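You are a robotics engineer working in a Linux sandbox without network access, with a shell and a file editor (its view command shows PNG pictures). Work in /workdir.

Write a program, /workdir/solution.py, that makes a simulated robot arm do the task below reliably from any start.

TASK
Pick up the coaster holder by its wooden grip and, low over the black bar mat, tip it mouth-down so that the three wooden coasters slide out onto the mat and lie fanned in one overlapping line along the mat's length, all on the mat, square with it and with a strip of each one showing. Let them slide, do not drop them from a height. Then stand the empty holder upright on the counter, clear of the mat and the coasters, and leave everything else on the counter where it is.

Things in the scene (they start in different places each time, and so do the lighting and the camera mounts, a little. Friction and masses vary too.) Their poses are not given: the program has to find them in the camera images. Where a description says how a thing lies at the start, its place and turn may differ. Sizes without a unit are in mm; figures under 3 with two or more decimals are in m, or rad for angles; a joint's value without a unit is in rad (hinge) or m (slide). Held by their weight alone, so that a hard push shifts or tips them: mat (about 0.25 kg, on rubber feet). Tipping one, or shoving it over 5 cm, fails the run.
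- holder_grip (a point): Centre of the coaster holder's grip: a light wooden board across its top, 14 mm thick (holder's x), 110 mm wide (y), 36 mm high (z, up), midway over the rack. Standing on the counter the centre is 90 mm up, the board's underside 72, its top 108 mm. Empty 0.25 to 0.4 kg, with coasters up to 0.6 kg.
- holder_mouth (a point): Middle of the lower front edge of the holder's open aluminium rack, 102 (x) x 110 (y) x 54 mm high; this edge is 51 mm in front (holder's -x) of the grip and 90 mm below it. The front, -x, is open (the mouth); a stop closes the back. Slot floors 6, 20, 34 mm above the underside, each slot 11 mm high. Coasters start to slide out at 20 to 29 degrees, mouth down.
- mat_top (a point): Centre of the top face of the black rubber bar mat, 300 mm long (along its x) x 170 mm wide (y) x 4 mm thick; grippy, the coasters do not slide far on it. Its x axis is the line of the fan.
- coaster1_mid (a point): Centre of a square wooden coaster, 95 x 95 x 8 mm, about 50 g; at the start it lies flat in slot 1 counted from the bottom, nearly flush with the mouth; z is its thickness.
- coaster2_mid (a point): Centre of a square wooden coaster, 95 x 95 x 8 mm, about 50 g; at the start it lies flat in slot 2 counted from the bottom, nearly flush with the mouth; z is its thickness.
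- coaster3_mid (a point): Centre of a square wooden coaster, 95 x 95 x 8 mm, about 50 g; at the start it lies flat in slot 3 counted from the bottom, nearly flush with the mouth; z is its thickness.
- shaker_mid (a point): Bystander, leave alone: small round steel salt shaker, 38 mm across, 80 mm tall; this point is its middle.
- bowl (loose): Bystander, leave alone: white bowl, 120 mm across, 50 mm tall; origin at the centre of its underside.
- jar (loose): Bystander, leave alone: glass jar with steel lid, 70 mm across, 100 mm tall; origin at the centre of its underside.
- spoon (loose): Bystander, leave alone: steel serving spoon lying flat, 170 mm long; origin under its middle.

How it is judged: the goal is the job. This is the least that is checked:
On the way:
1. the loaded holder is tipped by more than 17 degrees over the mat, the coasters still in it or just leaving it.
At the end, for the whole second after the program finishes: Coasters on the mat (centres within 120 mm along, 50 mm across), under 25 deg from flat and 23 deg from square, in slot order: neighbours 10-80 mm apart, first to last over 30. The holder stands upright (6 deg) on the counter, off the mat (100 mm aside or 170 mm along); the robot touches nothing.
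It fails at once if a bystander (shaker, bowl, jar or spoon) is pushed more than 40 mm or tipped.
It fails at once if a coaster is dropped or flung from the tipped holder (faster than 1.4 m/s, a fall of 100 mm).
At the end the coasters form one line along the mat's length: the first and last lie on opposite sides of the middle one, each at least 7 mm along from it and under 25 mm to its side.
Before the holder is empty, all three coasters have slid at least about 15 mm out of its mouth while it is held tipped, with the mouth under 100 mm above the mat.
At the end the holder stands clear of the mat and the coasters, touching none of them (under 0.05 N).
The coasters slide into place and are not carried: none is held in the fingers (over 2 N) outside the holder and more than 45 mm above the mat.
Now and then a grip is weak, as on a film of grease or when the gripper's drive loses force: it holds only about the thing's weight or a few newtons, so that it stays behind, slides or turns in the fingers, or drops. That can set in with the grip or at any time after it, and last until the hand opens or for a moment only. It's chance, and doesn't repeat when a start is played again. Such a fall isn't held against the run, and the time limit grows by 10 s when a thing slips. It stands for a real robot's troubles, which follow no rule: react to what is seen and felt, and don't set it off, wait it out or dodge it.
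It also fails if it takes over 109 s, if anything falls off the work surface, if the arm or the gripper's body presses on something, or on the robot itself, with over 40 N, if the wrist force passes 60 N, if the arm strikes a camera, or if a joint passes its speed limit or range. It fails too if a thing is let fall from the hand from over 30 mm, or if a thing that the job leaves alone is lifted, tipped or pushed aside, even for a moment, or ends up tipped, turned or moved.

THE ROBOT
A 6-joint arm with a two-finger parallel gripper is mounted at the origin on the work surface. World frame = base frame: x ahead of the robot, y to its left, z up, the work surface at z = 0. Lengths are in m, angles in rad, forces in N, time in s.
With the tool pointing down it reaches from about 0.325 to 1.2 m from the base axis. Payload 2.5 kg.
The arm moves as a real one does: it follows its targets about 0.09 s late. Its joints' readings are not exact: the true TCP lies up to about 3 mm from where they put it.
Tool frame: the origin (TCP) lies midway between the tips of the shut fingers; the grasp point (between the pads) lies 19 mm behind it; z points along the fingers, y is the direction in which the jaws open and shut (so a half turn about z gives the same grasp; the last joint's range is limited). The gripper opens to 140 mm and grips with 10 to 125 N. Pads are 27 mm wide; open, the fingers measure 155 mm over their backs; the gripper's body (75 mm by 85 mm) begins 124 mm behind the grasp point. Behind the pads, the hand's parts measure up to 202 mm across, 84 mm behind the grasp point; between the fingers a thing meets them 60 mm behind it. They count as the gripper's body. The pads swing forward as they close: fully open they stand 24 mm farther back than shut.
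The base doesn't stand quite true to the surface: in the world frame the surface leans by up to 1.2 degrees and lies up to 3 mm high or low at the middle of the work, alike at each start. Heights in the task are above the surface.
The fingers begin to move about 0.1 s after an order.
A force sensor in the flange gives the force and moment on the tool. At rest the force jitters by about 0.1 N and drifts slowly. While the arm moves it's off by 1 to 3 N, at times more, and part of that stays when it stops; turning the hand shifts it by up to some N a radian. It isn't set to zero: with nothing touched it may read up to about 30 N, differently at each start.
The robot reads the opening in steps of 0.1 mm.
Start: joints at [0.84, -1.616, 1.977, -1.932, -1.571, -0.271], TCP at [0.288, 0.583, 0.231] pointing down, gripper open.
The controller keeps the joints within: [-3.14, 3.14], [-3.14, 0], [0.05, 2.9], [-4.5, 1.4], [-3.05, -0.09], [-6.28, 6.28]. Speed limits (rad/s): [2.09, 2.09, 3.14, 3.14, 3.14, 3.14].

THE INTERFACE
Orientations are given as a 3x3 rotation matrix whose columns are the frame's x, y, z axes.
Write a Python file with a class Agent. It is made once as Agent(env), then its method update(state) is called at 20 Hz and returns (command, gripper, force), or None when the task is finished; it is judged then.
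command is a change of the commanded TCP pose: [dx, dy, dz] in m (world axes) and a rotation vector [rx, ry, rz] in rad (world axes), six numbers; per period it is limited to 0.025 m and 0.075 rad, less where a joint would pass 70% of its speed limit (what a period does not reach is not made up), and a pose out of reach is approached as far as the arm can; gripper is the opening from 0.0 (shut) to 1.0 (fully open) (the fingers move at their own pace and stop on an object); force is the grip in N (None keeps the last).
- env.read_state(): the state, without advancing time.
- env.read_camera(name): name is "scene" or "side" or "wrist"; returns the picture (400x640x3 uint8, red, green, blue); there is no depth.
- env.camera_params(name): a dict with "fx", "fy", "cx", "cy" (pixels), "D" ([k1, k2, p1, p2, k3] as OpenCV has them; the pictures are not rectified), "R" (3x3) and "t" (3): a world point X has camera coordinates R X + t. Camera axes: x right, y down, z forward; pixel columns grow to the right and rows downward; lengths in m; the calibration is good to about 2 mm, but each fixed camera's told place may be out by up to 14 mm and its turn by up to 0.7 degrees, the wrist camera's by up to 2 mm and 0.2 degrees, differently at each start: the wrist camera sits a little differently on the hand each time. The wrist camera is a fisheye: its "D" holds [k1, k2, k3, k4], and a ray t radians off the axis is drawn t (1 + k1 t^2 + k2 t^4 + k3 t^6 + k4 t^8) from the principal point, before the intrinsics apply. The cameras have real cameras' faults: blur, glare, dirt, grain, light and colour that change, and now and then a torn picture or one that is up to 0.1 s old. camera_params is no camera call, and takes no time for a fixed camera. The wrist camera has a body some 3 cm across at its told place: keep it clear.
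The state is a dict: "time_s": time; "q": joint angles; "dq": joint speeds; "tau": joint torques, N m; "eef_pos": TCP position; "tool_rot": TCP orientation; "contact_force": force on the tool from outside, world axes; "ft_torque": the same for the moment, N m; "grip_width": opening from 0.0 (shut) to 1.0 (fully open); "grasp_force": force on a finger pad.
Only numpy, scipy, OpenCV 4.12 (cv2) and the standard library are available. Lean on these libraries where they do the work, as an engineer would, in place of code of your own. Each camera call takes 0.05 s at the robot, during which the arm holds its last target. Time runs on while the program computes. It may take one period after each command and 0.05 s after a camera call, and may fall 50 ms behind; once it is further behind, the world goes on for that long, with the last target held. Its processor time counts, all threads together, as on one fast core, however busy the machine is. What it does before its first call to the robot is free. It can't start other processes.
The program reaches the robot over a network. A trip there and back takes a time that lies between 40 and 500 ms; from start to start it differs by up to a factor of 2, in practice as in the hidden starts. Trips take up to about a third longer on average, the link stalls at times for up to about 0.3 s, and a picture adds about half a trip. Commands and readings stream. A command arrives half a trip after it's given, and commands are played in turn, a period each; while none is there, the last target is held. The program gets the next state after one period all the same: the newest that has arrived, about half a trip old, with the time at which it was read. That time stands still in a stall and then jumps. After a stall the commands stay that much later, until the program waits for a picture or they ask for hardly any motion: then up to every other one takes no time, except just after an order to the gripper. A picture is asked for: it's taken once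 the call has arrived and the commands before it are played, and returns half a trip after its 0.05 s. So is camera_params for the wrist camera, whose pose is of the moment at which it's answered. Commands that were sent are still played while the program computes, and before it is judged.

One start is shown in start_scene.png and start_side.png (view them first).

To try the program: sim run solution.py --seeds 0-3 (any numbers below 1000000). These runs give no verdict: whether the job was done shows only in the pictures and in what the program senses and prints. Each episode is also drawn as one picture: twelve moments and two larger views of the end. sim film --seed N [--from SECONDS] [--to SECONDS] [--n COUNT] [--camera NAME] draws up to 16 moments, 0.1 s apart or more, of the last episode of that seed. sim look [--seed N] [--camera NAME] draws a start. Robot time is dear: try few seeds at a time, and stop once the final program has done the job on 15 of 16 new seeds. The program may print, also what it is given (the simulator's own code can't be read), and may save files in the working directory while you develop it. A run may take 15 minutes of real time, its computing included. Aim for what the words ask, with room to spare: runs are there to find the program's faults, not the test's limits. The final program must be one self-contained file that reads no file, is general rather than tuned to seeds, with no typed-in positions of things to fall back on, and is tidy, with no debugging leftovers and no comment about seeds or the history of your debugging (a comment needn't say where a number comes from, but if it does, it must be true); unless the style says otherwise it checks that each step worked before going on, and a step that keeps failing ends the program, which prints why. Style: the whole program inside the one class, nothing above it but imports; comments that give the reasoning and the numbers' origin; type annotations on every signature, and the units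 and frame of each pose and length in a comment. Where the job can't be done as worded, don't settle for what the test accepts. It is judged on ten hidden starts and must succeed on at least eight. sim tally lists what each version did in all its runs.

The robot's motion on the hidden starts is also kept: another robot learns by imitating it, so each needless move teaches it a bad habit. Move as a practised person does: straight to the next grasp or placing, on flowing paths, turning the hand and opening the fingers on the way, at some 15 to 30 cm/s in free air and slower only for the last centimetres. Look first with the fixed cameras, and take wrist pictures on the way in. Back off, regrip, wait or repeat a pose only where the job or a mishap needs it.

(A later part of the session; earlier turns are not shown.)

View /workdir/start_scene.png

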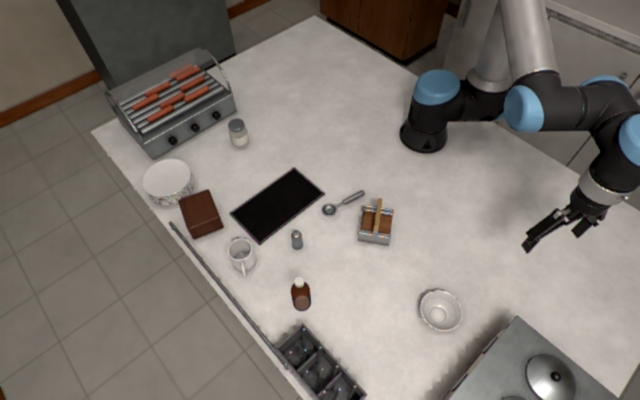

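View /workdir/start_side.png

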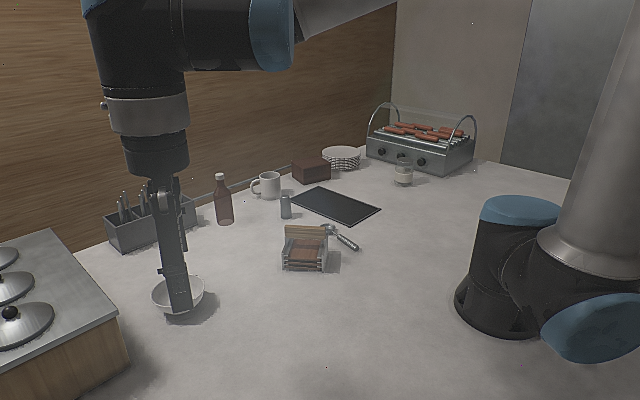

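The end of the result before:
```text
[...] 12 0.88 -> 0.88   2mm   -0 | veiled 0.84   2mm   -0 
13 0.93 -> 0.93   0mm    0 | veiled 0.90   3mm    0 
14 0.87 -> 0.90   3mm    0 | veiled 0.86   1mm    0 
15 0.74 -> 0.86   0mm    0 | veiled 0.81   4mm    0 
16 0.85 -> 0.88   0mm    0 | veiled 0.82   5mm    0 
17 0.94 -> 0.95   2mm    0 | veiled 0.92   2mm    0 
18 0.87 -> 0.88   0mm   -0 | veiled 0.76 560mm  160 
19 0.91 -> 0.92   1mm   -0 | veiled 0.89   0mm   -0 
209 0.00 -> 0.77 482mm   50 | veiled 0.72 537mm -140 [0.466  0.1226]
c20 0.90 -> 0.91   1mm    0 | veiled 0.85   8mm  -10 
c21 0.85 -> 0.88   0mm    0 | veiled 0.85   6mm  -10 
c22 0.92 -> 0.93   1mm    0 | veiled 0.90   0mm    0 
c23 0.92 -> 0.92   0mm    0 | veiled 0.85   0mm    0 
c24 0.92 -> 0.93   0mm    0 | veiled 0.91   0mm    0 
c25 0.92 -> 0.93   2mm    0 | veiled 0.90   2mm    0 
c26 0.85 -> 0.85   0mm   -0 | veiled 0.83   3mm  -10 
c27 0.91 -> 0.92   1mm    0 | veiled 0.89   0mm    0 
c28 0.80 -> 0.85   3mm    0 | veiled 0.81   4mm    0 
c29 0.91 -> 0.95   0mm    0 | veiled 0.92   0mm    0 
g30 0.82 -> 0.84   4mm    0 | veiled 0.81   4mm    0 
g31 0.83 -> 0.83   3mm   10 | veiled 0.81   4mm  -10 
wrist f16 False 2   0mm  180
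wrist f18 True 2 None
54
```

```bash
cd /workdir && awk 'length>120' solution.py; grep -n "\.wood\|0\.75" solution.py; sed -n 1,420p solution.py
```

```bash
cd /workdir && sed -n '420,$p' solution.py
```

```text
377:        for share in (0.75, 0.5, 0.25):
759:            if best[0] > 0.8:  # the other brown things score under 0.75
from __future__ import annotations

from typing import Any, Callable, Generator, Sequence

import cv2
import numpy as np
from scipy.optimize import least_squares
from scipy.spatial.distance import cdist
from scipy.spatial.transform import Rotation


class Agent:
    """Pours three coasters from their holder into a fan on the bar mat, and puts the holder back.

    Lengths are in m and angles in rad unless a comment says otherwise; a pose is a 4x4 matrix.
    Frames: world = the robot's base. Holder: origin under the middle of its base, x to its back,
    z up. Mouth: origin at the rack's lower front edge, x out of the mouth, z up. Mat: origin at
    the middle of its top, x along it away from the robot, z up.

    The steps are generators that yield one command for each control period.
    """

    Steps = Generator[np.ndarray, None, Any]
    # A leg of a move: start (s), duration (s), change of [x, y, z, yaw, pitch, roll] (m, rad).
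    Leg = tuple[float, float, Sequence[float]]

    PERIOD = 0.05  # s, from the 20 Hz control rate
    SPEED = 0.3  # m/s in free air
    TURN_RATE = 1.4  # rad/s, just under the 0.075 rad that a period allows
    RAMP = 0.5  # s to reach speed: about 1 m/s^2, under a third of what starts a coaster sliding
    AREA = np.array([[0.2, -0.65], [1.0, 0.65]])  # corners of the searched counter, world x and y (m)

    # Heights (m, world frame; the counter is within about 15 mm of zero).
    HOVER = 0.155  # of the TCP for a wrist picture: the fingers clear the 108 mm holder, the camera sees it all
    CARRY = 0.12  # of the holder's base in transit: clears the shaker (80 mm) and the jar (100 mm)

    PINCH = 0.071  # m, the TCP over the holder's base: the grip's middle (90 mm) less the grasp point's 19 mm
    FIRM = 40.0  # N: tipping the full holder asks only about 6 N of the pads

    TILT = np.radians(33)  # 4 degrees past the 29 at which the stiffest coaster starts
    GAP = 0.01  # m from the mouth down to the mat while tipped; room for the camera's errors
    SLOT = 0.006  # m from the rack's underside up to the lowest slot's floor

    # The materials, how much blue each shows, and its expected (wood, pale wood) values.
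    COUNTER, METAL, BOARD, COASTER, RUBBER = range(5)
    SHADES = np.array([0.9, 0.85, 0.55, 0.3, 0.1])
    LOOKS = np.array([[0, 0], [0, 0], [1, 1.05], [1, 0.65], [0, 0]], np.float32)
    # Models are lists of boxes [x0, x1, y0, y1, z0, z1, material], in mm in the thing's own frame.
    # The main sizes are the task's; the mat's rim, the ledges and the back are read off wrist pictures.
    MAT = np.array([[-144.5, 144.5, -79.5, 79.5, -1, 0, RUBBER]])
    EMPTY = np.array([
        [-6.8, 6.8, -53.8, 53.8, 72.5, 107.5, BOARD],  # a little undersize for its rounded edges
        [-51, 51, -55, -51, 0, 54, METAL], [-51, 51, 51, 55, 0, 54, METAL],  # side walls
        [-7, 7, -55, -51, 54, 72, METAL], [-7, 7, 51, 55, 54, 72, METAL],  # posts
        [-52, 47, -51, -38, 45, 48, METAL], [-52, 47, 38, 51, 45, 48, METAL],  # top ledges
        [48, 51, -51, 51, 48, 54, METAL], [48, 51, -11, 11, 0, 48, METAL],  # back bar and stop
    ])
    LOADED = np.vstack([EMPTY, [-49, 46, -47.5, 47.5, 6, 42, COASTER]])

    class Failure(Exception):
        """A step that keeps failing; it ends the program."""

    class LetGo(Exception):
        """The holder has left the hand before its time; self.holder says about where it is."""

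    def __init__(self, env: Any) -> None:
        self.env = env
        self.state: dict = {}
        self.opening = 1.0  # the gripper's order, as a share of 140 mm
        self.tcp = np.eye(4)  # commanded TCP pose, world frame
        self.last_step = np.zeros(6)  # the latest command (m, rad; world axes)
        self.lenses: dict[str, dict] = {}
        self.mounts: dict[str, np.ndarray] = {}  # camera poses: "wrist" in the tool frame, others in the world
        self.holder = np.eye(4)  # where the holder last stood, world frame
        self.hold: np.ndarray | None = None  # the holder in the tool frame, while it is held
        self.mat = np.eye(4)  # world frame
        self.clutter = np.zeros((0, 2))  # brown things that may be too tall to pass over, world x and y (m)
        self.spilling = False  # coasters may stick out of the holder
        self.emptied = False
        self.steps = self._job()

    def update(self, state: dict) -> tuple[np.ndarray, float, float] | None:
        """One control period: the change of TCP pose (m, rad; world axes), the opening and the grip (N)."""
        self.state = state
        try:
            return next(self.steps), self.opening, self.FIRM
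        except self.Failure as failure:
            print(f"Stopped: {failure}.")
        except StopIteration:
            pass
        return None

    # ------------------------------------------------------------------- the job

    def _job(self) -> Steps:
        """Fetch, pour, put back; after a mishap, find the holder again and go on from there."""
        self._survey()
        rough = self.holder
        yield from self._visit(lost=False)
        home = self.holder  # known to be free, and well away from the mat
        # The scene camera is out by about as much at the mat as it proved to be at the holder.
        self.mat[:2, 3] += home[:2, 3] - rough[:2, 3]
        for attempt in range(5):
            try:
                yield from self._grasp(again=attempt > 0)
                if not self.emptied:
                    yield from self._serve()
                yield from self._set_down(home, direct=False)
                yield from self._visit(lost=False)
            except self.LetGo as mishap:
                print(f"{self.state['time_s']:.1f} s: {mishap}; looking for the holder.")
                yield from self._visit(lost=True)
            if self.emptied and np.linalg.norm(self.holder[:2, 3] - home[:2, 3]) < 0.025:
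                print("Done: the holder is empty and stands where it stood.")
                return
        raise self.Failure("five grasps were not enough to finish the job")

    def _survey(self) -> None:
        """Find the holder, the mat and the tall clutter with the fixed cameras."""
        self.tcp = self._measured_tcp()
        for name in ("scene", "side", "wrist"):
            lens = self.lenses[name] = self.env.camera_params(name)
            self.mounts[name] = np.linalg.inv(np.vstack([np.c_[lens["R"], lens["t"]], [0, 0, 0, 1]]))
        self.mounts["wrist"] = np.linalg.inv(self.tcp) @ self.mounts["wrist"]
        for _ in range(3):
            views = [self._look("scene"), self._look("side")]
            score, self.holder = self._search_holder(views, self.LOADED)
            self.mat, share = self._search_mat(views)
            if score > 0.55 and share > 0.5:
                break
        else:
            raise self.Failure(f"the fixed cameras don't show the holder ({score:.2f}) and the mat ({share:.2f})")
        # Of the things near the way, only the brown bottle reaches the carrying height.
        brown = np.nan_to_num(views[0].plan(views[0].tint, self.CARRY, 0.005)) > 0.26
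        cells = self.AREA[0] + 0.005 * np.argwhere(cv2.erode(brown.astype(np.uint8), np.ones((3, 3))))
        pixels = views[0].project(np.c_[cells, np.full(len(cells), self.CARRY)])
        on_mat = self._cast(self.MAT, self.mat, views[0], pixels) >= 0  # glare can tint it brown
        around_holder = np.array([[-65, 65, -70, 70, 0, 115, self.BOARD]])
        self.clutter = cells[~on_mat & (self._cast(around_holder, self.holder, views[0], pixels) < 0)]

    def _visit(self, lost: bool) -> Steps:
        """Bring the opened hand over self.holder, and correct that pose from a wrist picture.
        lost: it may have fallen, so search widely, and look again from straight above it."""
        model = self.EMPTY if self.emptied else self.LOADED
        self.opening = 0.5  # 70 mm: room for the fixed cameras' error, yet narrower than the rack
        upright = self._pose([0, 0, 0, 0, 0, np.pi])  # a frame at the TCP with z up, in the tool frame
        misses = 0
        for _ in range(6):
            now, goal = self._vector(self.tcp @ upright), self._vector(self.holder)
            change = np.r_[goal[:2], self.HOVER + 0.02 * lost, 0, 0, 0] - now
            change[3] = self._turn(goal[3] + np.pi / 2 - now[3], np.pi, goal[:2])
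            if np.abs(change).max() > 0.002:
                # Fingers that are down at the holder's grip rise clear before they go sideways.
                rise = np.array([0, 0, max(change[2], 0), 0, 0, 0])
                legs = [(0, 0.7, rise), (0.4 * (now[2] < 0.13), self._duration(change - rise), change - rise)]
                yield from self._move(upright, legs)
            view = yield from self._look_from_hand()
            pose = self._locate_holder(view, model, wide=lost or misses > 0)
            if pose is not None:
                self.holder, error = pose, self._vector(np.linalg.inv(self.holder) @ pose)
                if not lost or (np.linalg.norm(error[:2]) < 0.02 and abs(error[3]) < 0.2):
                    return
            elif (misses := misses + 1) == 2:
                score, pose = self._search_holder([self._look("scene"), self._look("side")], model)
                self.holder = pose if score > 0.55 else self.holder
            elif misses == 3:
                break
        raise self.Failure("the holder is not to be seen standing on its base")

    def _grasp(self, again: bool) -> Steps:
        """From above self.holder, pinch its grip across the 14 mm thickness: the pads' faces,
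        not friction, then bear the moment of the tipped rack."""
        grip = self.holder @ self._pose([0, 0, self.PINCH, np.pi / 2, 0, np.pi])
        if grip[:3, 0] @ self.tcp[:3, 0] < 0:
            grip = grip @ self._pose([0, 0, 0, np.pi, 0, 0])
        hold = np.linalg.inv(grip) @ self.holder
        change = self._change(hold, self.holder)
        down = np.array([0, 0, change[2], 0, 0, 0])
        aside = self._duration(change - down)
        if not again:  # a fallen holder may lean, and keeps the wide opening
            self.opening = 0.3
        yield from self._move(hold, [(0, aside, change - down), (aside - 0.55, 0.9, down)])
        self.opening = 0.0
        yield from self._wait(2.0, lambda: self._width() < 0.018)
        if self._weak():
            yield from self._wait(0.3, lambda: not self._weak())  # the force builds up after the pads arrive
        if self._weak() or not 0.008 < self._width() < 0.018:
            yield from self._release()
            raise self.LetGo("the fingers got no firm hold of the grip")
        self.hold = hold

    def _serve(self) -> Steps:
        """Take the held holder to the mat and empty it there."""
        # The lowest coaster lands 10 mm past the mat's middle, which centres the fan; on a near
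        # mat up to 30 mm farther out, so that the hand draws back no nearer than the arm reaches.
        landing = 0.01 + np.clip(0.475 - np.linalg.norm(self.mat[:2, 3]), 0, 0.03)
        if self.spilling:
            # Go on from where it fell. It stands on the mat, which fixes its height in the hand,
            # and the lowest coaster reaches from its mouth to about where it had landed.
            self.holder[2, 3] = self.mat[2, 3]
            hold = np.linalg.inv(self.tcp) @ self.holder
            out = landing - (np.linalg.inv(self.mat) @ self.holder @ self._mouth())[0, 3]
        else:
            hold, out = (yield from self._bring_to_mat()), 0.0
        tilt, gap = self.TILT, self.GAP
        for _ in range(3):
            yield from self._pour(hold, landing, tilt, gap, out)
            view = yield from self._look_from_hand()
            start, end = self._fan_extent(view)
            if not self._still_loaded(view, self.tcp @ hold):
                self.emptied, self.spilling = True, False
                # A 95 mm coaster and two strips of 15 mm or more, short of the mat's end.
                good = end - start > 0.125 and end < 0.15
                print(f"The coasters are seen from {start * 1000:.0f} to {end * 1000:.0f} mm along the mat"
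                      + ("." if good else ", which may not be the fan that was asked for."))
                return
            print("A coaster is still in the holder; tipping it further.")
            # The mouth must now clear the two 8 mm coasters that may be down already.
            tilt, gap, out = tilt + np.radians(5), self.GAP + 0.02 * (end > start), 0.0
        raise self.Failure("the coasters don't slide out")

    def _bring_to_mat(self) -> Steps:
        """Carry the holder to 60 mm over the mat and measure both in one picture, so that the
        camera's own error cancels. Gives the holder's pose in the tool frame."""
        # The mouth faces away from the robot: tipped the other way over a near mat, the wrist
        # would come too close to the base, and the rack would draw back into the far clutter.
        over_mat = self._pose([-0.045, 0, 0.06, np.pi, 0, 0])  # the holder in the mat frame
        weak_periods = 0
        for step in self._move(self.hold, self._carry_legs(self.mat @ over_mat, 2 * np.pi)):
            yield step
            weak_periods = weak_periods + 1 if self._weak() else 0
            if weak_periods >= 4 and np.linalg.norm(self.tcp[:2, 3] - self.holder[:2, 3]) < 0.05:
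                # Still over its place, so don't carry it across the bystanders. Feel first whether
                # it is there at all: empty fingers must not come down on its grip.
                yield from self._brake()
                yield from self._wait(0.4)
                if self.state["grasp_force"] > 0.5:
                    yield from self._set_down(self.holder, direct=True)
                yield from self._release()
                raise self.LetGo("the grip is weak")
        for _ in range(3):
            view = yield from self._look_from_hand()
            expected, half_turn = self.tcp @ self.hold, self._pose([0, 0, 0, np.pi, 0, 0])
            (seen, share), (_, reversed_share) = (
                self._fit(view, self.LOADED, pose, (0.003, 0.005, 0.01, 0.02, 0.02, 0.03), (10, 5, 3), self.RUBBER)
                for pose in (expected, expected @ half_turn))
            if reversed_share > max(share + 0.1, 0.6):  # the fixed cameras took its back for its mouth
                self.hold = self.hold @ half_turn
                yield from self._move(self.hold, self._carry_legs(self.mat @ over_mat, 2 * np.pi))
                continue
            view.hide(self._apply(seen, np.array([[x, y, z] for x in (-0.055, 0.055)
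                                                  for y in (-0.059, 0.059) for z in (0, 0.056)])))
            mat, mat_share = self._fit(view, self.MAT, self.mat, (0.02, 0.02, 0.02, 0.05, 0.01, 0.01), (30, 9, 4))
            if mat_share < 0.6 or abs(mat[2, 3]) > 0.025:  # the counter's lean and offset explain less than that
                continue
            self.mat = self._pose([*self._vector(mat)[:4], 0, 0])
            slip = np.linalg.inv(expected) @ seen
            if self._weak() or share < 0.45 or slip[2, 3] < -0.014 or self._lean(slip) > np.radians(8):
                yield from self._set_down(self.mat @ self._pose([-0.045, 0, 0, np.pi, 0, 0]), direct=True)
                raise self.LetGo("the holder is slipping in the fingers")
            # One picture gives its height to some 3 mm, but its lean worse than the pads keep it.
            hold = self.hold @ self._pose([0, 0, slip[2, 3], 0, 0, 0])
            if slip[2, 3] < -0.003:  # it has slid down, and will meet the counter that much sooner
                self.hold = hold
            return hold
        raise self.Failure("the wrist camera doesn't show the mat under the holder")

    def _pour(self, hold: np.ndarray, landing: float, tilt: float, gap: float, out: float) -> Steps:
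        """Tip the holder (hold: its pose in the tool frame) with its mouth gap (m) above the mat,
        and draw it off the coasters. The lowest one's front edge lands at landing (m, mat x);
        out (m) is how far it sticks out already.

        Each coaster slides until its front edge meets the mat. The slots are 14 mm apart, so the
        edges land 14 / sin(tilt) = 26 mm apart or so: that is the fan. The holder then backs
        off along its slots, so as not to pry on the coasters, and they settle on each other.
        """
        def rail(length: float, pitch: float) -> np.ndarray:
            """The mouth (as for _pose, mat frame) at pitch (rad), with length (m) of the lowest
            coaster out and its front edge on the mat."""
            front_edge = self._pose([landing, 0, 0, 0, pitch, 0])
            return self._vector(front_edge @ self._pose([-length, 0, -self.SLOT, 0, 0, 0]))

        # At 70 mm the lowest coaster is the last one in. It is then lowered, to leave from a
        # small height, until the mouth is 23 mm clear of its 95 mm.
        first = float(np.clip(out, (gap + self.SLOT * np.cos(tilt)) / np.sin(tilt), 0.118))
        tipped, drawn, free = (rail(length, np.interp(length, [0.07, 0.118], [tilt, np.radians(13)]))
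                               for length in (first, max(first, 0.07), 0.118))
        mouth = hold @ self._mouth()
        change = self._change(mouth, self._pose(tipped), self.mat)
        # Come to 17 degrees, where nothing slides yet, and go on at 6 degrees a second: tipped
        # briskly, a slick top coaster gathers speed and skids on past the others.
        if out > 0:
            slow = tipped - rail(first, min(tipped[4], np.radians(17)))  # about the edge that is down
        else:
            # More tilt pulls the landing places back and would wedge a coaster that is down
            # early, so the mouth glides 20 mm forward meanwhile.
            slow = np.array([0.02, 0, 0, 0, tilt - np.radians(17), 0])
        end = 0.6 + slow[4] / np.radians(6) + self.RAMP
        legs = [(0, 1.0, change - slow), (0.6, end - 0.6, slow),
                (end - 0.2, 1.1, drawn - tipped), (end + 0.45, 1.2, free - drawn)]
        for step in self._move(mouth, legs, self.mat):
            yield step
            self.spilling |= self._lean(self._measured_tcp() @ hold) > np.radians(20)

    def _set_down(self, place: np.ndarray, direct: bool) -> Steps:
        """Stand the held holder at place (pose, world frame) and let go; direct if it is over it
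        already. Turned by half it covers the same ground, so it takes the shorter turn."""
        # Aim 2 mm short: on the leaning counter one corner comes down that much early.
        x, y, z, yaw, _, _ = self._vector(place)
        above = self._pose([x, y, z + 0.002, yaw, 0, 0])
        if direct:
            change = self._change(self.hold, above)
            down = np.array([0, 0, change[2], 0, 0, 0])
            aside = self._duration(change - down)
            # Down at a third of the usual speed, since the hold is poor.
            legs = [(0, aside, change - down), (aside - 0.55, self._duration(3 * down), down)]
        else:
            legs = self._carry_legs(above, np.pi)
        # After a slip it can hang low by up to the grip's 36 mm, news of a touch comes a network trip
        # late, and the arm is stiff. So the fingers ease for the last 36 mm: it can ride up in the pads.
        end = max(start + duration for start, duration, _ in legs)
        legs.append((end - 0.2, 4.0, [0, 0, -0.014, 0, 0, 0]))  # creep on until it is felt to stand
        forces = []  # upward force at the wrist (N) since the fingers eased
        for step in self._move(self.hold, legs):
            yield step
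            offset = (self.tcp @ self.hold)[:3, 3] - place[:3, 3]
            if offset[2] < 0.036 and np.linalg.norm(offset[:2]) < 0.03:
                # A lower force order doesn't loosen the fingers. Ordering 0.2 mm less than the
                # grip's 14 mm does, and leaves about 5 N.
                self.opening = 0.0138 / 0.14
                forces.append(self.state["contact_force"][2])
                if min(forces[-2:]) > np.median(forces) + 4:  # the sensor is off by up to 3 N on the move
                    break
        self.holder = self._pose([x, y, z, self._vector(self.tcp @ self.hold)[3], 0, 0])
        yield from self._release()

    def _release(self) -> Steps:
        """Open the fingers until they are clear of the holder's grip."""
        self.hold, self.opening = None, 0.5
        yield from self._wait(2.0, lambda: self._width() > 0.02)
        if self._width() <= 0.02:
            raise self.Failure("the gripper doesn't open")

    # -------------------------------------------------------------------- motion

    def _move(self, body: np.ndarray, legs: Sequence[Leg], frame: np.ndarray | None = None) -> Steps:
        """Move body (a pose in the tool frame) by legs given in frame (a pose in the world; the world
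        itself by default). Legs that overlap in time add up to one flowing path."""
        frame = np.eye(4) if frame is None else frame
        origin = self._vector(np.linalg.inv(frame) @ self.tcp @ body)
        end = max(start + duration for start, duration, _ in legs)
        times = self.PERIOD * np.arange(1, np.ceil(end / self.PERIOD) + 1)
        path = origin + sum(np.outer(self._ease(times - start, duration), change) for start, duration, change in legs)
        for point in path:
            target = frame @ self._pose(point) @ np.linalg.inv(body)
            turn = Rotation.from_matrix(target[:3, :3] @ self.tcp[:3, :3].T).as_rotvec()
            yield self._step(np.r_[target[:3, 3] - self.tcp[:3, 3], turn])
            yield from self._mind_holder()

    def _ease(self, times: np.ndarray, duration: float) -> np.ndarray:
        """The share of a leg that is done at times (s): a soft start, a steady speed, a soft stop."""
        clock = np.linspace(0, duration, 201)
        ramp = np.minimum(clock, duration - clock) / min(self.RAMP, duration / 2)
        way = np.cumsum(np.sin(np.pi / 2 * np.minimum(ramp, 1)) ** 2)
        return np.interp(times, clock, way / way[-1])

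    def _step(self, step: np.ndarray) -> np.ndarray:
        """Book a command (m, rad; world axes) into the commanded pose, and hand it on."""
        self.last_step, self.tcp = step, self.tcp.copy()
        self.tcp[:3, 3] += step[:3]
        self.tcp[:3, :3] = Rotation.from_rotvec(step[3:]).as_matrix() @ self.tcp[:3, :3]
        return step

    def _brake(self) -> Steps:
        """Come to rest from a move that is broken off."""
        step = self.last_step
        for share in (0.75, 0.5, 0.25):
            yield self._step(share * step)

    def _wait(self, seconds: float, until: Callable[[], bool] | None = None) -> Steps:
        """Hold still for seconds, or less if until() comes true."""
        for _ in range(round(seconds / self.PERIOD)):
            yield self._step(np.zeros(6))
            if until is not None and until():
                return

    def _mind_holder(self) -> Steps:
        """Break off if the fingers have shut past the 14 mm grip: the holder is gone."""
        if self.hold is not None and self._width() < 0.006:
            x, y, _, yaw, _, _ = self._vector(self._measured_tcp() @ self.hold)
            yield from self._brake()
            self.holder, self.hold = self._pose([x, y, 0, yaw, 0, 0]), None
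            raise self.LetGo("the holder slid out of the fingers")

    def _carry_legs(self, goal: np.ndarray, period: float) -> list[Leg]:
        """Legs that take the held holder to goal (pose, world frame); yaws period (rad) apart are alike."""
        now, change = self._vector(self.tcp @ self.hold), self._change(self.hold, goal)
        change[3] = self._turn(change[3], period, goal[:2, 3])
        across = change * [1, 1, 0, 1, 1, 1]
        duration = self._duration(across)
        if np.linalg.norm(change[:2]) < 0.1 and self._on_mat(now) and self._on_mat(goal[:3, 3]):
            return [(0, 0.7, change - across), (0.2, duration, across)]  # nothing to get over
        # It is over 90 mm up before it has gone 3 mm sideways, and comes down the same way.
        rise, fall = self.CARRY - now[2], self.CARRY - goal[2, 3]
        start, down = 0.5, (1.0 if fall > 0.08 else 0.7)
        legs = [(0, 0.9, [0, 0, rise, 0, 0, 0]), (start, duration, across),
                (start + duration - 0.4, down, [0, 0, -fall, 0, 0, 0])]
        # Bow toward the robot if the rack (75 mm to its corners) would come near the bottle.
        shares = self._ease(np.linspace(0, duration, 21), duration)[:, None]
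        bulge = self._ease(duration / 2 - np.abs(np.linspace(-duration / 2, duration / 2, 21)), duration / 2)[:, None]
        bows = np.outer([0, 0.03, 0.06], [-1, 0, 0, 0, 0, 0])
        room = [cdist(now[:2] + shares * change[:2] + bulge * bow[:2], self.clutter).min(initial=0.09) for bow in bows]
        bow = bows[np.argmax(np.round(room, 2))]
        return legs + [(start, duration / 2, bow), (start + duration / 2, duration / 2, -bow)]

    def _change(self, body: np.ndarray, goal: np.ndarray, frame: np.ndarray | None = None) -> np.ndarray:
        """The change (as in a Leg) that takes body (pose, tool frame) to goal (pose in frame, or the world)."""
        now = self.tcp @ body if frame is None else np.linalg.inv(frame) @ self.tcp @ body
        change = self._vector(goal) - self._vector(now)
        change[3] = self._wrap(change[3])
```

```text
        change[3] = self._wrap(change[3])
        return change

    def _duration(self, change: np.ndarray) -> float:
        """Time (s) for a leg's change at the free-air speeds."""
        steady = max(np.linalg.norm(change[:3]) / self.SPEED, np.linalg.norm(change[3:]) / self.TURN_RATE)
        return max(steady + self.RAMP, 0.55)

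    def _turn(self, angle: float, period: float, goal: np.ndarray) -> float:
        """The shortest turn (rad) like angle, give or take period, that keeps the last joint
        inside its 6.28 rad on the way to goal (world x and y, m)."""
        swing = np.arctan2(goal[1], goal[0]) - np.arctan2(self.tcp[1, 3], self.tcp[0, 3])
        turns = self._wrap(angle, period) + period * np.array([0, -1, 1])
        return float(min(turns[np.abs(self.state["q"][5] + swing - turns) < 5.9], key=abs))

    # ------------------------------------------------------------------- sensing

    def _measured_tcp(self) -> np.ndarray:
        """The TCP's pose in the latest state, world frame."""
        return np.vstack([np.c_[self.state["tool_rot"], self.state["eef_pos"]], [0, 0, 0, 1]])

    def _width(self) -> float:
        """The opening between the pads (m)."""
        return 0.14 * self.state["grip_width"]

    def _weak(self) -> bool:
        """Whether the pads press with less than half of the firm grip."""
        return self.state["grasp_force"] < self.FIRM / 2

    def _look(self, name: str) -> View:
        """A picture from a fixed camera."""
        return self.View(self.env.read_camera(name), self.lenses[name], self.mounts[name])

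    def _look_from_hand(self) -> Generator[np.ndarray, None, View]:
        """A wrist picture at the end of a move, with the fingers marked as hidden."""
        yield from self._wait(0.1)  # the arm runs 0.09 s late
        picture = self.env.read_camera("wrist")
        self.state = self.env.read_state()
        self.last_step = np.zeros(6)
        yield from self._mind_holder()
        fell_short = np.linalg.norm(self.state["eef_pos"] - self.tcp[:3, 3]) > 0.002
        if fell_short and np.abs(self.state["dq"]).max() < 0.02:  # the controller doesn't make that up
            self.tcp = self._measured_tcp()
        view = self.View(picture, self.lenses["wrist"], self.tcp @ self.mounts["wrist"])
        # Outlines of a finger and of its outer link (y and z, m, tool frame), read off wrist pictures.
        pad = self._width() / 2
        finger = [(pad, 0.001), (pad + 0.01, 0.001), (pad + 0.021, -0.052), (pad + 0.02, -0.16), (pad, -0.16)]
        link = [(pad, -0.075), (pad + 0.038, -0.073), (pad / 2 + 0.066, -0.15), (pad, -0.15)]
        for outline in (finger, link):
            for side in (-1, 1):
                corners = np.array([[x, side * y, z] for x in (-0.015, 0.015) for y, z in outline])
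                view.hide(self._apply(self.tcp, corners))
        return view

    def _locate_holder(self, view: View, model: np.ndarray, wide: bool) -> np.ndarray | None:
        """The standing holder's pose (world frame) in a wrist view, near self.holder; wide after a mishap."""
        on_mat = self._on_mat(self.holder[:3, 3])
        guess = self._pose([*self.holder[:2, 3], self.mat[2, 3] * on_mat, self._vector(self.holder)[3], 0, 0])
        if self.spilling:
            # Coasters that stick out spoil the correlation, but it has fallen only a few cm and
            # along its own length: try the rack's edges from a row of starts.
            pose, share = max((self._fit(view, self.EMPTY, guess @ self._pose([x, 0, 0, 0, 0, 0]),
                                         (0.01, 0.01, 0.002, 0.1, 0.03, 0.03), (16, 6, 3), self.COASTER)
                               for x in np.arange(-0.045, 0.046, 0.015)), key=lambda fit: fit[1])
        else:
            if wide:
                scores, poses = self._match(view, model, guess, 0.1, np.radians(np.arange(-60, 61, 10)))
                guess = poses[scores.argmax()]
            scores, poses = self._match(view, model, guess, 0.045, np.radians(np.arange(-12, 13, 4)))
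            height, lean = (0.005, 0.08) if wide else (0.002, 0.005)  # m, rad: it may have come down on something
            pose, share = self._fit(view, model, poses[scores.argmax()], (0.01, 0.01, height, 0.1, lean, lean),
                                    (8, 4, 3), self.RUBBER if on_mat else self.COUNTER)
            if not self.emptied and self._faces_back(view, pose):
                pose = pose @ self._pose([0, 0, 0, np.pi, 0, 0])
        if share < 0.45:
            return None
        # The pads will right a leaning holder about its grip, 90 mm up.
        return self._pose([*(self._apply(pose, np.array([0, 0, 0.09])) - [0, 0, 0.09]), self._vector(pose)[3], 0, 0])

    def _faces_back(self, view: View, holder: np.ndarray) -> bool:
        """Whether a wrist view shows the loaded holder turned by half from holder (pose, world frame).
        The counter shines through the slit behind the coasters, except at the stop in its middle."""
        x, y = np.meshgrid(np.arange(0.043, 0.05, 0.001), np.arange(-0.028, 0.029, 0.002))
        notches = []
        for end in (1, -1):
            pixels = view.project(self._apply(holder, np.dstack([end * x, y, np.full_like(x, 0.054)])))
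            light = np.ma.array(np.log(view.sample(view.light, pixels) + 0.05),
                                mask=view.sample(view.hidden, pixels) != 0)
            flanks = np.ma.min(np.ma.stack([light[:5].mean(0), light[-5:].mean(0)]), axis=0)
            notches.append((flanks - light[11:18].mean(0)).filled(0).max())
        return bool(notches[1] > notches[0] + 0.2)

    def _still_loaded(self, view: View, holder: np.ndarray) -> bool:
        """Whether wood shows in the back half of the rack (holder: its pose, world frame)."""
        x, y = np.meshgrid(np.arange(0.018, 0.042, 0.003), np.arange(-0.03, 0.03, 0.003))
        pixels = view.project(self._apply(holder, np.dstack([x, y, np.full_like(x, 0.028)])))
        return bool(np.median(view.sample(view.tint, pixels)[view.sample(view.hidden, pixels) == 0]) > 0.21)

    def _fan_extent(self, view: View) -> tuple[float, float]:
        """From where to where (m, mat x) wood lies on the mat's middle line ahead of the mouth.
        Wood that runs out of the picture counts as reaching the mat's end."""
        along, across = np.meshgrid(np.arange(-0.1, 0.15, 0.002), np.arange(-0.03, 0.03, 0.005))
        pixels = view.project(self._apply(self.mat, np.dstack([along, across, np.full_like(along, 0.008)])))
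        light = view.sample(view.light, pixels)
        covered = ((view.sample(view.tint, pixels) > 0.155) & (light > 0.3)).mean(0) > 0.5
        if covered.sum() < 10:
            return 0.0, 0.0
        runs_out = covered[np.isfinite(light).all(0)][-1]
        return float(along[0, covered].min()), 0.15 if runs_out else float(along[0, covered].max())

    # ------------------------------------------------------------------ geometry

    @staticmethod
    def _pose(v: Sequence[float]) -> np.ndarray:
        """4x4 pose of [x, y, z (m), yaw, pitch, roll (rad)], in whatever frame v is given."""
        pose = np.eye(4)
        pose[:3, :3] = Rotation.from_euler("ZYX", v[3:6]).as_matrix()
        pose[:3, 3] = v[:3]
        return pose

    @staticmethod
    def _vector(pose: np.ndarray) -> np.ndarray:
        """The inverse of _pose."""
        return np.r_[pose[:3, 3], Rotation.from_matrix(pose[:3, :3]).as_euler("ZYX")]

    @staticmethod
    def _wrap(angle: float, period: float = 2 * np.pi) -> float:
        """The equivalent of angle (rad) that is nearest to zero."""
        return (angle + period / 2) % period - period / 2

    @staticmethod
    def _apply(pose: np.ndarray, points: np.ndarray) -> np.ndarray:
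        """Points (m) of the pose's own frame, in the frame that the pose is given in."""
        return points @ pose[:3, :3].T + pose[:3, 3]

    @staticmethod
    def _lean(pose: np.ndarray) -> float:
        """The angle (rad) of a pose's z axis from that of the frame it is given in."""
        return float(np.arccos(np.clip(pose[2, 2], -1, 1)))

    def _mouth(self) -> np.ndarray:
        """The mouth's pose in the holder frame."""
        return self._pose([-0.051, 0, 0, np.pi, 0, 0])

    def _on_mat(self, point: np.ndarray) -> bool:
        """Whether a point (m, world frame) is over the mat."""
        return bool((np.abs(self._apply(np.linalg.inv(self.mat), point[:3])[:2]) < [0.15, 0.085]).all())

    # -------------------------------------------------------------------- vision

    class View:
        """A rectified picture with its pinhole camera. Points are in m, world frame."""

        def __init__(self, picture: np.ndarray, params: dict, pose: np.ndarray) -> None:
            """pose: the camera in the world frame (m)."""
            self.R, self.eye = pose[:3, :3], pose[:3, 3]
            raw = np.array([[params["fx"], 0, params["cx"]], [0, params["fy"], params["cy"]], [0, 0, 1]])
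            # Straightened, the fisheye's picture spreads some 90 pixels farther to each side.
            lens, margin = (cv2.fisheye, 90) if len(params["D"]) == 4 else (cv2, 0)
            self.K = raw + [[0, 0, margin], [0, 0, 0], [0, 0, 0]]
            maps = lens.initUndistortRectifyMap(raw, np.asarray(params["D"], float), np.eye(3), self.K,
                                                (picture.shape[1] + 2 * margin, picture.shape[0]), cv2.CV_32FC1)
            rgb = cv2.remap(picture, *maps, cv2.INTER_LINEAR, borderMode=cv2.BORDER_REPLICATE)
            rgb = cv2.GaussianBlur(rgb.astype(np.float32), (0, 0), 0.8)
            # The counter is white and fills most of the work area, so the brighter half of
            # that area gives the light's strength and colour.
            seen = self.plan(rgb, 0.0, 0.02).reshape(-1, 3)
            seen = seen[np.isfinite(seen[:, 0])]
            rgb /= np.median(seen[seen.sum(1) >= np.median(seen.sum(1))], axis=0) + 1e-3
            self.light = (rgb[..., 0] + rgb[..., 1] + rgb[..., 2]) / 3
            self.blue = rgb[..., 2].copy()
            self.warmth = rgb[..., 0] - self.blue
            self.tint = self.warmth / (self.light + 0.1)  # about 0 for grey and 0.5 for wood, in shade too
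            self.hidden = np.zeros_like(self.light)  # 1 where something is in the way

        def project(self, points: np.ndarray) -> np.ndarray:
            """Pixels of points."""
            image = (points - self.eye) @ self.R @ self.K.T
            return image[..., :2] / np.maximum(image[..., 2:], 1e-3)

        def rays(self, pixels: np.ndarray) -> np.ndarray:
            """Directions through pixels, scaled to 1 m of depth."""
            return (pixels - self.K[:2, 2]) / np.diag(self.K)[:2] @ self.R[:, :2].T + self.R[:, 2]

        @staticmethod
        def sample(image: np.ndarray, pixels: np.ndarray) -> np.ndarray:
            """The image's values at a 2D array of pixels; NaN outside the picture."""
            return cv2.remap(image, pixels.astype(np.float32), None, cv2.INTER_LINEAR,
                             borderValue=(np.nan,) * 4)

        def hide(self, points: np.ndarray) -> None:
            """Mark what the convex hull of points covers as hidden."""
            cv2.fillConvexPoly(self.hidden, cv2.convexHull(self.project(points).astype(np.int32)), 1)

        def plan(self, image: np.ndarray, height: float, cell: float) -> np.ndarray:
            """The work area from above, at a height (m); index [i, j] is AREA[0] + cell * (i, j)."""
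            (x0, y0), (x1, y1) = Agent.AREA
            x, y = np.meshgrid(np.arange(x0, x1, cell), np.arange(y0, y1, cell), indexing="ij")
            return self.sample(image, self.project(np.dstack([x, y, np.full_like(x, height)])))

    def _cast(self, model: np.ndarray, pose: np.ndarray, view: View,
              pixels: np.ndarray) -> np.ndarray:
        """Which box of a model at a pose (world frame) each of N pixels shows; -1 for none."""
        eye = (view.eye - pose[:3, 3]) @ pose[:3, :3]
        slowness = (1 / (view.rays(pixels) @ pose[:3, :3] + 1e-12)).T.astype(np.float32)
        near, far = np.float32(0), np.float32(np.inf)
        for axis in range(3):
            ends = (model[:, 2 * axis:2 * axis + 2] / 1000 - eye[axis]).astype(np.float32)
            a, b = ends[:, :1] * slowness[axis], ends[:, 1:] * slowness[axis]
            near, far = np.maximum(near, np.minimum(a, b)), np.minimum(far, np.maximum(a, b))
        depths = np.where(near < far, near, np.inf)
        return np.where(np.isfinite(depths.min(0)), depths.argmin(0), -1)

    def _match(self, view: View, model: np.ndarray, guess: np.ndarray, reach: float,
               turns: np.ndarray) -> tuple[np.ndarray, np.ndarray]:
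        """Correlate drawings of the holder's wood with the picture, within reach (m) of guess
        (pose, world frame). Gives a score and a pose for each of the turns (rad about z)."""
        middle = self._apply(guess, np.array([0, 0, 0.055]))
        centre = view.project(middle)
        scale = view.K[0, 0] / ((middle - view.eye) @ view.R[:, 2])  # pixels per m
        step = max(1.0, 0.003 * scale)  # 3 mm is fine enough to start the edge fit
        half, slack = int(0.09 * scale / step), int(reach * scale / step)
        grid = np.dstack(np.meshgrid(*[np.arange(-half - slack, half + slack + 1)] * 2)) * step + centre
        tint, light = (np.nan_to_num(view.sample(image, grid)) for image in (view.tint, view.light))
        # Glare can wash most of the colour out, so measure it against its own surroundings.
        tint -= np.median(tint)
        wood = np.clip(tint / np.clip(np.percentile(tint, 99), 0.06, 0.6) * 1.7 - 0.35, 0, 1).astype(np.float32)
        seen = np.dstack([wood, 1.5 * wood * np.minimum(light, 1)])
        inner = grid[slack:-slack, slack:-slack]
        looks = self.LOOKS[np.r_[model[:, 6].astype(int), self.COUNTER]]
        scores, poses = [], []
        for turn in turns:
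            pose = guess.copy()
            pose[:3, :3] = self._pose([0, 0, 0, turn, 0, 0])[:3, :3] @ guess[:3, :3]
            boxes = self._cast(model, pose, view, inner.reshape(-1, 2)).reshape(inner.shape[:2])
            drawing = cv2.GaussianBlur(looks[boxes], (0, 0), 0.8)
            _, score, _, at = cv2.minMaxLoc(cv2.matchTemplate(seen, drawing, cv2.TM_CCOEFF_NORMED))
            ray = view.rays(centre + step * (np.array(at) - slack))
            pose[:3, 3] += view.eye + ray * (middle[2] - view.eye[2]) / ray[2] - middle
            scores.append(score)
            poses.append(pose)
        return np.array(scores), np.array(poses)

    def _outline(self, view: View, model: np.ndarray, pose: np.ndarray, ground: int) -> tuple[np.ndarray, ...]:
        """Where a model at pose (world frame), over a ground material, shows a clean border: points
        (m, model frame), their normals in the picture, and the materials before and after each."""
        points, along, owner = [], [], []
        for index, box in enumerate(model[:, :6].reshape(-1, 3, 2) / 1000):
            for axis in range(3):
                spans = list(box)
                # A point every 2 mm, and more on short edges: the grip's ends tell the distance best.
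                count = max(round(np.ptp(box[axis]) / 0.002), 24 if model[index, 6] == self.BOARD else 0)
                spans[axis] = np.linspace(box[axis, 0] + 0.002, box[axis, 1] - 0.002, count)
                points.append(np.stack(np.meshgrid(*spans), -1).reshape(-1, 3))
                along += [axis] * len(points[-1])
                owner += [index] * len(points[-1])
        points = np.vstack(points)
        pixels = view.project(self._apply(pose, points))
        tangent = view.project(self._apply(pose, points + 1e-3 * np.eye(3)[along])) - pixels
        length = np.linalg.norm(tangent, axis=1)
        normals = tangent[:, ::-1] * [1, -1] / (length[:, None] + 1e-9)
        boxes = np.array([self._cast(model, pose, view, pixels + k * normals) for k in (-2.5, -0.02, 0.02, 2.5)])
        far_before, before, after, far_after = np.r_[model[:, 6].astype(int), ground][boxes]
        keep = ((boxes[1] == owner) | (boxes[2] == owner)) & (before == far_before) & (after == far_after)
        keep &= model[owner, 6] != self.COASTER  # they lie loose in their slots
        keep &= (model[owner, 6] != self.METAL) | (points[:, 2] > 0.04)  # low down the rack is in shade
        keep &= np.abs(self.SHADES[before] - self.SHADES[after]) > 0.1  # aluminium is lost against the counter
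        keep &= length > 0.4 * np.median(length)  # not seen end-on
        keep &= view.sample(view.hidden, pixels[None])[0] == 0
        return points[keep], normals[keep], before[keep], after[keep]

    def _fit(self, view: View, model: np.ndarray, guess: np.ndarray, doubt: Sequence[float],
             reaches: Sequence[int], ground: int = COUNTER) -> tuple[np.ndarray, float]:
        """Pull a model's outline onto the picture's edges, searching reaches pixels in turn.
        guess and the result are poses in the world frame; doubt is how far guess may be out
        (m and rad as for _pose, model frame). Also gives the share of the outline that fits."""
        doubt, shift, share = np.asarray(doubt), np.zeros(6), 0.0
        for reach in reaches:
            pose = guess @ self._pose(shift * doubt)
            points, normals, before, after = self._outline(view, model, pose, ground)
            if len(points) < 20:
                return pose, 0.0
            pixels = view.project(self._apply(pose, points))
            offsets = np.arange(-reach - 1, reach + 1.1, 0.5)
            lines = pixels[:, None] + offsets[:, None] * normals[:, None]
            # Against anything but a coaster, the grip's board is told by its colour. The other
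            # borders are strongest in blue, of which wood has least.
            sides = np.array([before, after])
            by_colour = (sides == self.BOARD).any(0) & (sides != self.COASTER).all(0)
            profile = np.where(by_colour[:, None], view.sample(view.warmth, lines), view.sample(view.blue, lines))
            rise = np.where(np.where(by_colour, after == self.BOARD, self.SHADES[after] > self.SHADES[before]), 1, -1)
            slope = np.nan_to_num(profile[:, 4:] - profile[:, :-4]) * rise[:, None]
            slope *= view.sample(view.hidden, lines)[:, 2:-2] == 0
            offsets = offsets[2:-2]
            best = (slope * np.exp(-0.5 * (offsets / reach) ** 2)).argmax(1)
            if model is self.MAT:
                # The mat's grey rim makes two edges. Take the first on the way out from the black.
                contrast = slope / (np.nan_to_num(profile[:, 2:-2]) + 0.05)
                marked = contrast >= 0.45 * contrast.max(1, keepdims=True)
                outward = offsets * rise[:, None]
                first = np.where(marked, outward, np.inf).min(1, keepdims=True)
                best = np.where(marked & (outward <= first + 2.5), slope, -1).argmax(1)
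            peak = np.maximum(slope - 0.6 * slope[np.arange(len(best)), best, None], 0)
            peak *= np.abs(offsets - offsets[best, None]) <= 2.5
            found = slope[np.arange(len(best)), best] > 0.015
            edge = pixels + normals * ((peak @ offsets) / (peak.sum(1) + 1e-9))[:, None]

            def misses(x: np.ndarray) -> np.ndarray:
                drawn = view.project(self._apply(guess @ self._pose(x * doubt), points))
                return ((drawn - edge) * normals).sum(1)[found]

            def cost(x: np.ndarray) -> np.ndarray:
                # A Cauchy loss, so that stray edges have little pull; the guess counts like a few points.
                miss, soft = misses(x), reach / 4
                return np.r_[np.sign(miss) * soft * np.sqrt(np.log1p((miss / soft) ** 2)), 2 * x]

            shift = least_squares(cost, shift, method="lm", max_nfev=60).x
            share = float((np.abs(misses(shift)) < 1.5).sum() / len(points))
        return guess @ self._pose(shift * doubt), share

    def _search_holder(self, views: Sequence[View], model: np.ndarray) -> tuple[float, np.ndarray]:
        """Look for the standing holder all over the work area, in the scene and the side view.
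        Gives their mean score, and the pose (world frame) as the steeper scene camera has it."""
        scene, side = views
        cell = 0.01
        # Try the holder-sized spots that are warmer than their surroundings, the warmest first.
        warmth = np.nan_to_num(scene.plan(scene.warmth, 0.055, cell))
        heat = cv2.GaussianBlur(warmth, (0, 0), 3) - cv2.GaussianBlur(warmth, (0, 0), 8)
        peaks = np.argwhere(heat == cv2.dilate(heat, np.ones((9, 9))))
        turns = np.radians(np.arange(0, 360, 10))
        best = (0.0, np.eye(4))
        for peak in sorted(peaks, key=lambda p: -heat[tuple(p)])[:5]:
            guess = self._pose([*(self.AREA[0] + cell * peak), 0, 0, 0, 0])
            scores, poses = self._match(scene, model, guess, 0.035, turns)
            guess[:3, 3] = poses[scores.argmax(), :3, 3]
            # Each camera's calibration may be out by 25 mm at the counter, so each gets its own place.
            side_scores, _ = self._match(side, model, guess, 0.05, turns)
            k = (scores + side_scores).argmax()
            best = max(best, ((scores[k] + side_scores[k]) / 2, poses[k]), key=lambda b: b[0])
            if best[0] > 0.8:  # the other brown things score under 0.75
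                break
        return best

    def _search_mat(self, views: Sequence[View]) -> tuple[np.ndarray, float]:
        """The mat's top (pose, world frame) as the scene camera has it, and the share of its outline seen."""
        cell, half = 0.006, 33
        plans = [np.nan_to_num(np.minimum(view.plan(view.light, 0.004, cell), 1), nan=1.0) for view in views]
        grid = np.moveaxis(np.mgrid[-half:half + 1, -half:half + 1], 0, -1) * cell
        best = (-np.inf, np.eye(4))
        for yaw in np.radians(np.arange(-90, 90, 5)):
            # A dark rectangle in a light band, 24 mm to either side of the mat's border.
            outside = (np.abs(grid @ self._pose([0, 0, 0, yaw, 0, 0])[:2, :2]) - [0.15, 0.085]).max(-1)
            band = (np.sign(outside) * (np.abs(outside) < 0.024)).astype(np.float32)
            band -= (band != 0) * band.sum() / np.abs(band).sum()
            scene, side = (cv2.filter2D(plan, -1, band, borderType=cv2.BORDER_REPLICATE) for plan in plans)
            # Glare can pale the mat in one camera, so the other one votes too, with 40 mm of slack.
            _, score, _, at = cv2.minMaxLoc(scene + cv2.dilate(side, np.ones((15, 15))))
            if score > best[0]:
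                best = (score, self._pose([*(self.AREA[0] + cell * np.array(at[::-1])), 0.004, yaw, 0, 0]))
        # From this far the rim merges with the black, so let the size go free (as a height),
        # and slide the result back along the line of sight to the counter.
        mat, share = self._fit(views[0], self.MAT, best[1], (0.03, 0.03, 0.05, 0.1, 1e-4, 1e-4), (6, 3))
        sight = mat[:3, 3] - views[0].eye
        mat[:3, 3] += sight * (0.004 - mat[2, 3]) / sight[2]
        return mat, share
```

```bash
cd /workdir && sed -i 's/# the other brown things score under 0.75/# more than the other brown things were seen to score/' solution.py && sed -i "s/# The materials, how much blue each shows, and its expected (wood, pale wood) values./# The materials, how much blue each shows, and how wooden and how pale wooden each looks to _match./" solution.py && awk 'length>120' solution.py; sim run solution.py --seeds 209; ls -t | head
```

```text
seed 209: ran (21.17 s, 0.7 s of it while the program computed)
  peaks (forces smoothed over 0.04 s; joint_speed as a share of its limit): {'wrist_N': 6.3, 'joint_speed': 0.54}
  printed:
    The coasters are seen from -82 to 66 mm along the mat.
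    Done: the holder is empty and stands where it stood.
seed 209 drawn, picture: /workdir/pics/film_98_209.png
1 run
pics
solution.py
dev
data
start_scene.png
start_side.png
```

View /workdir/pics/film_98_209.png

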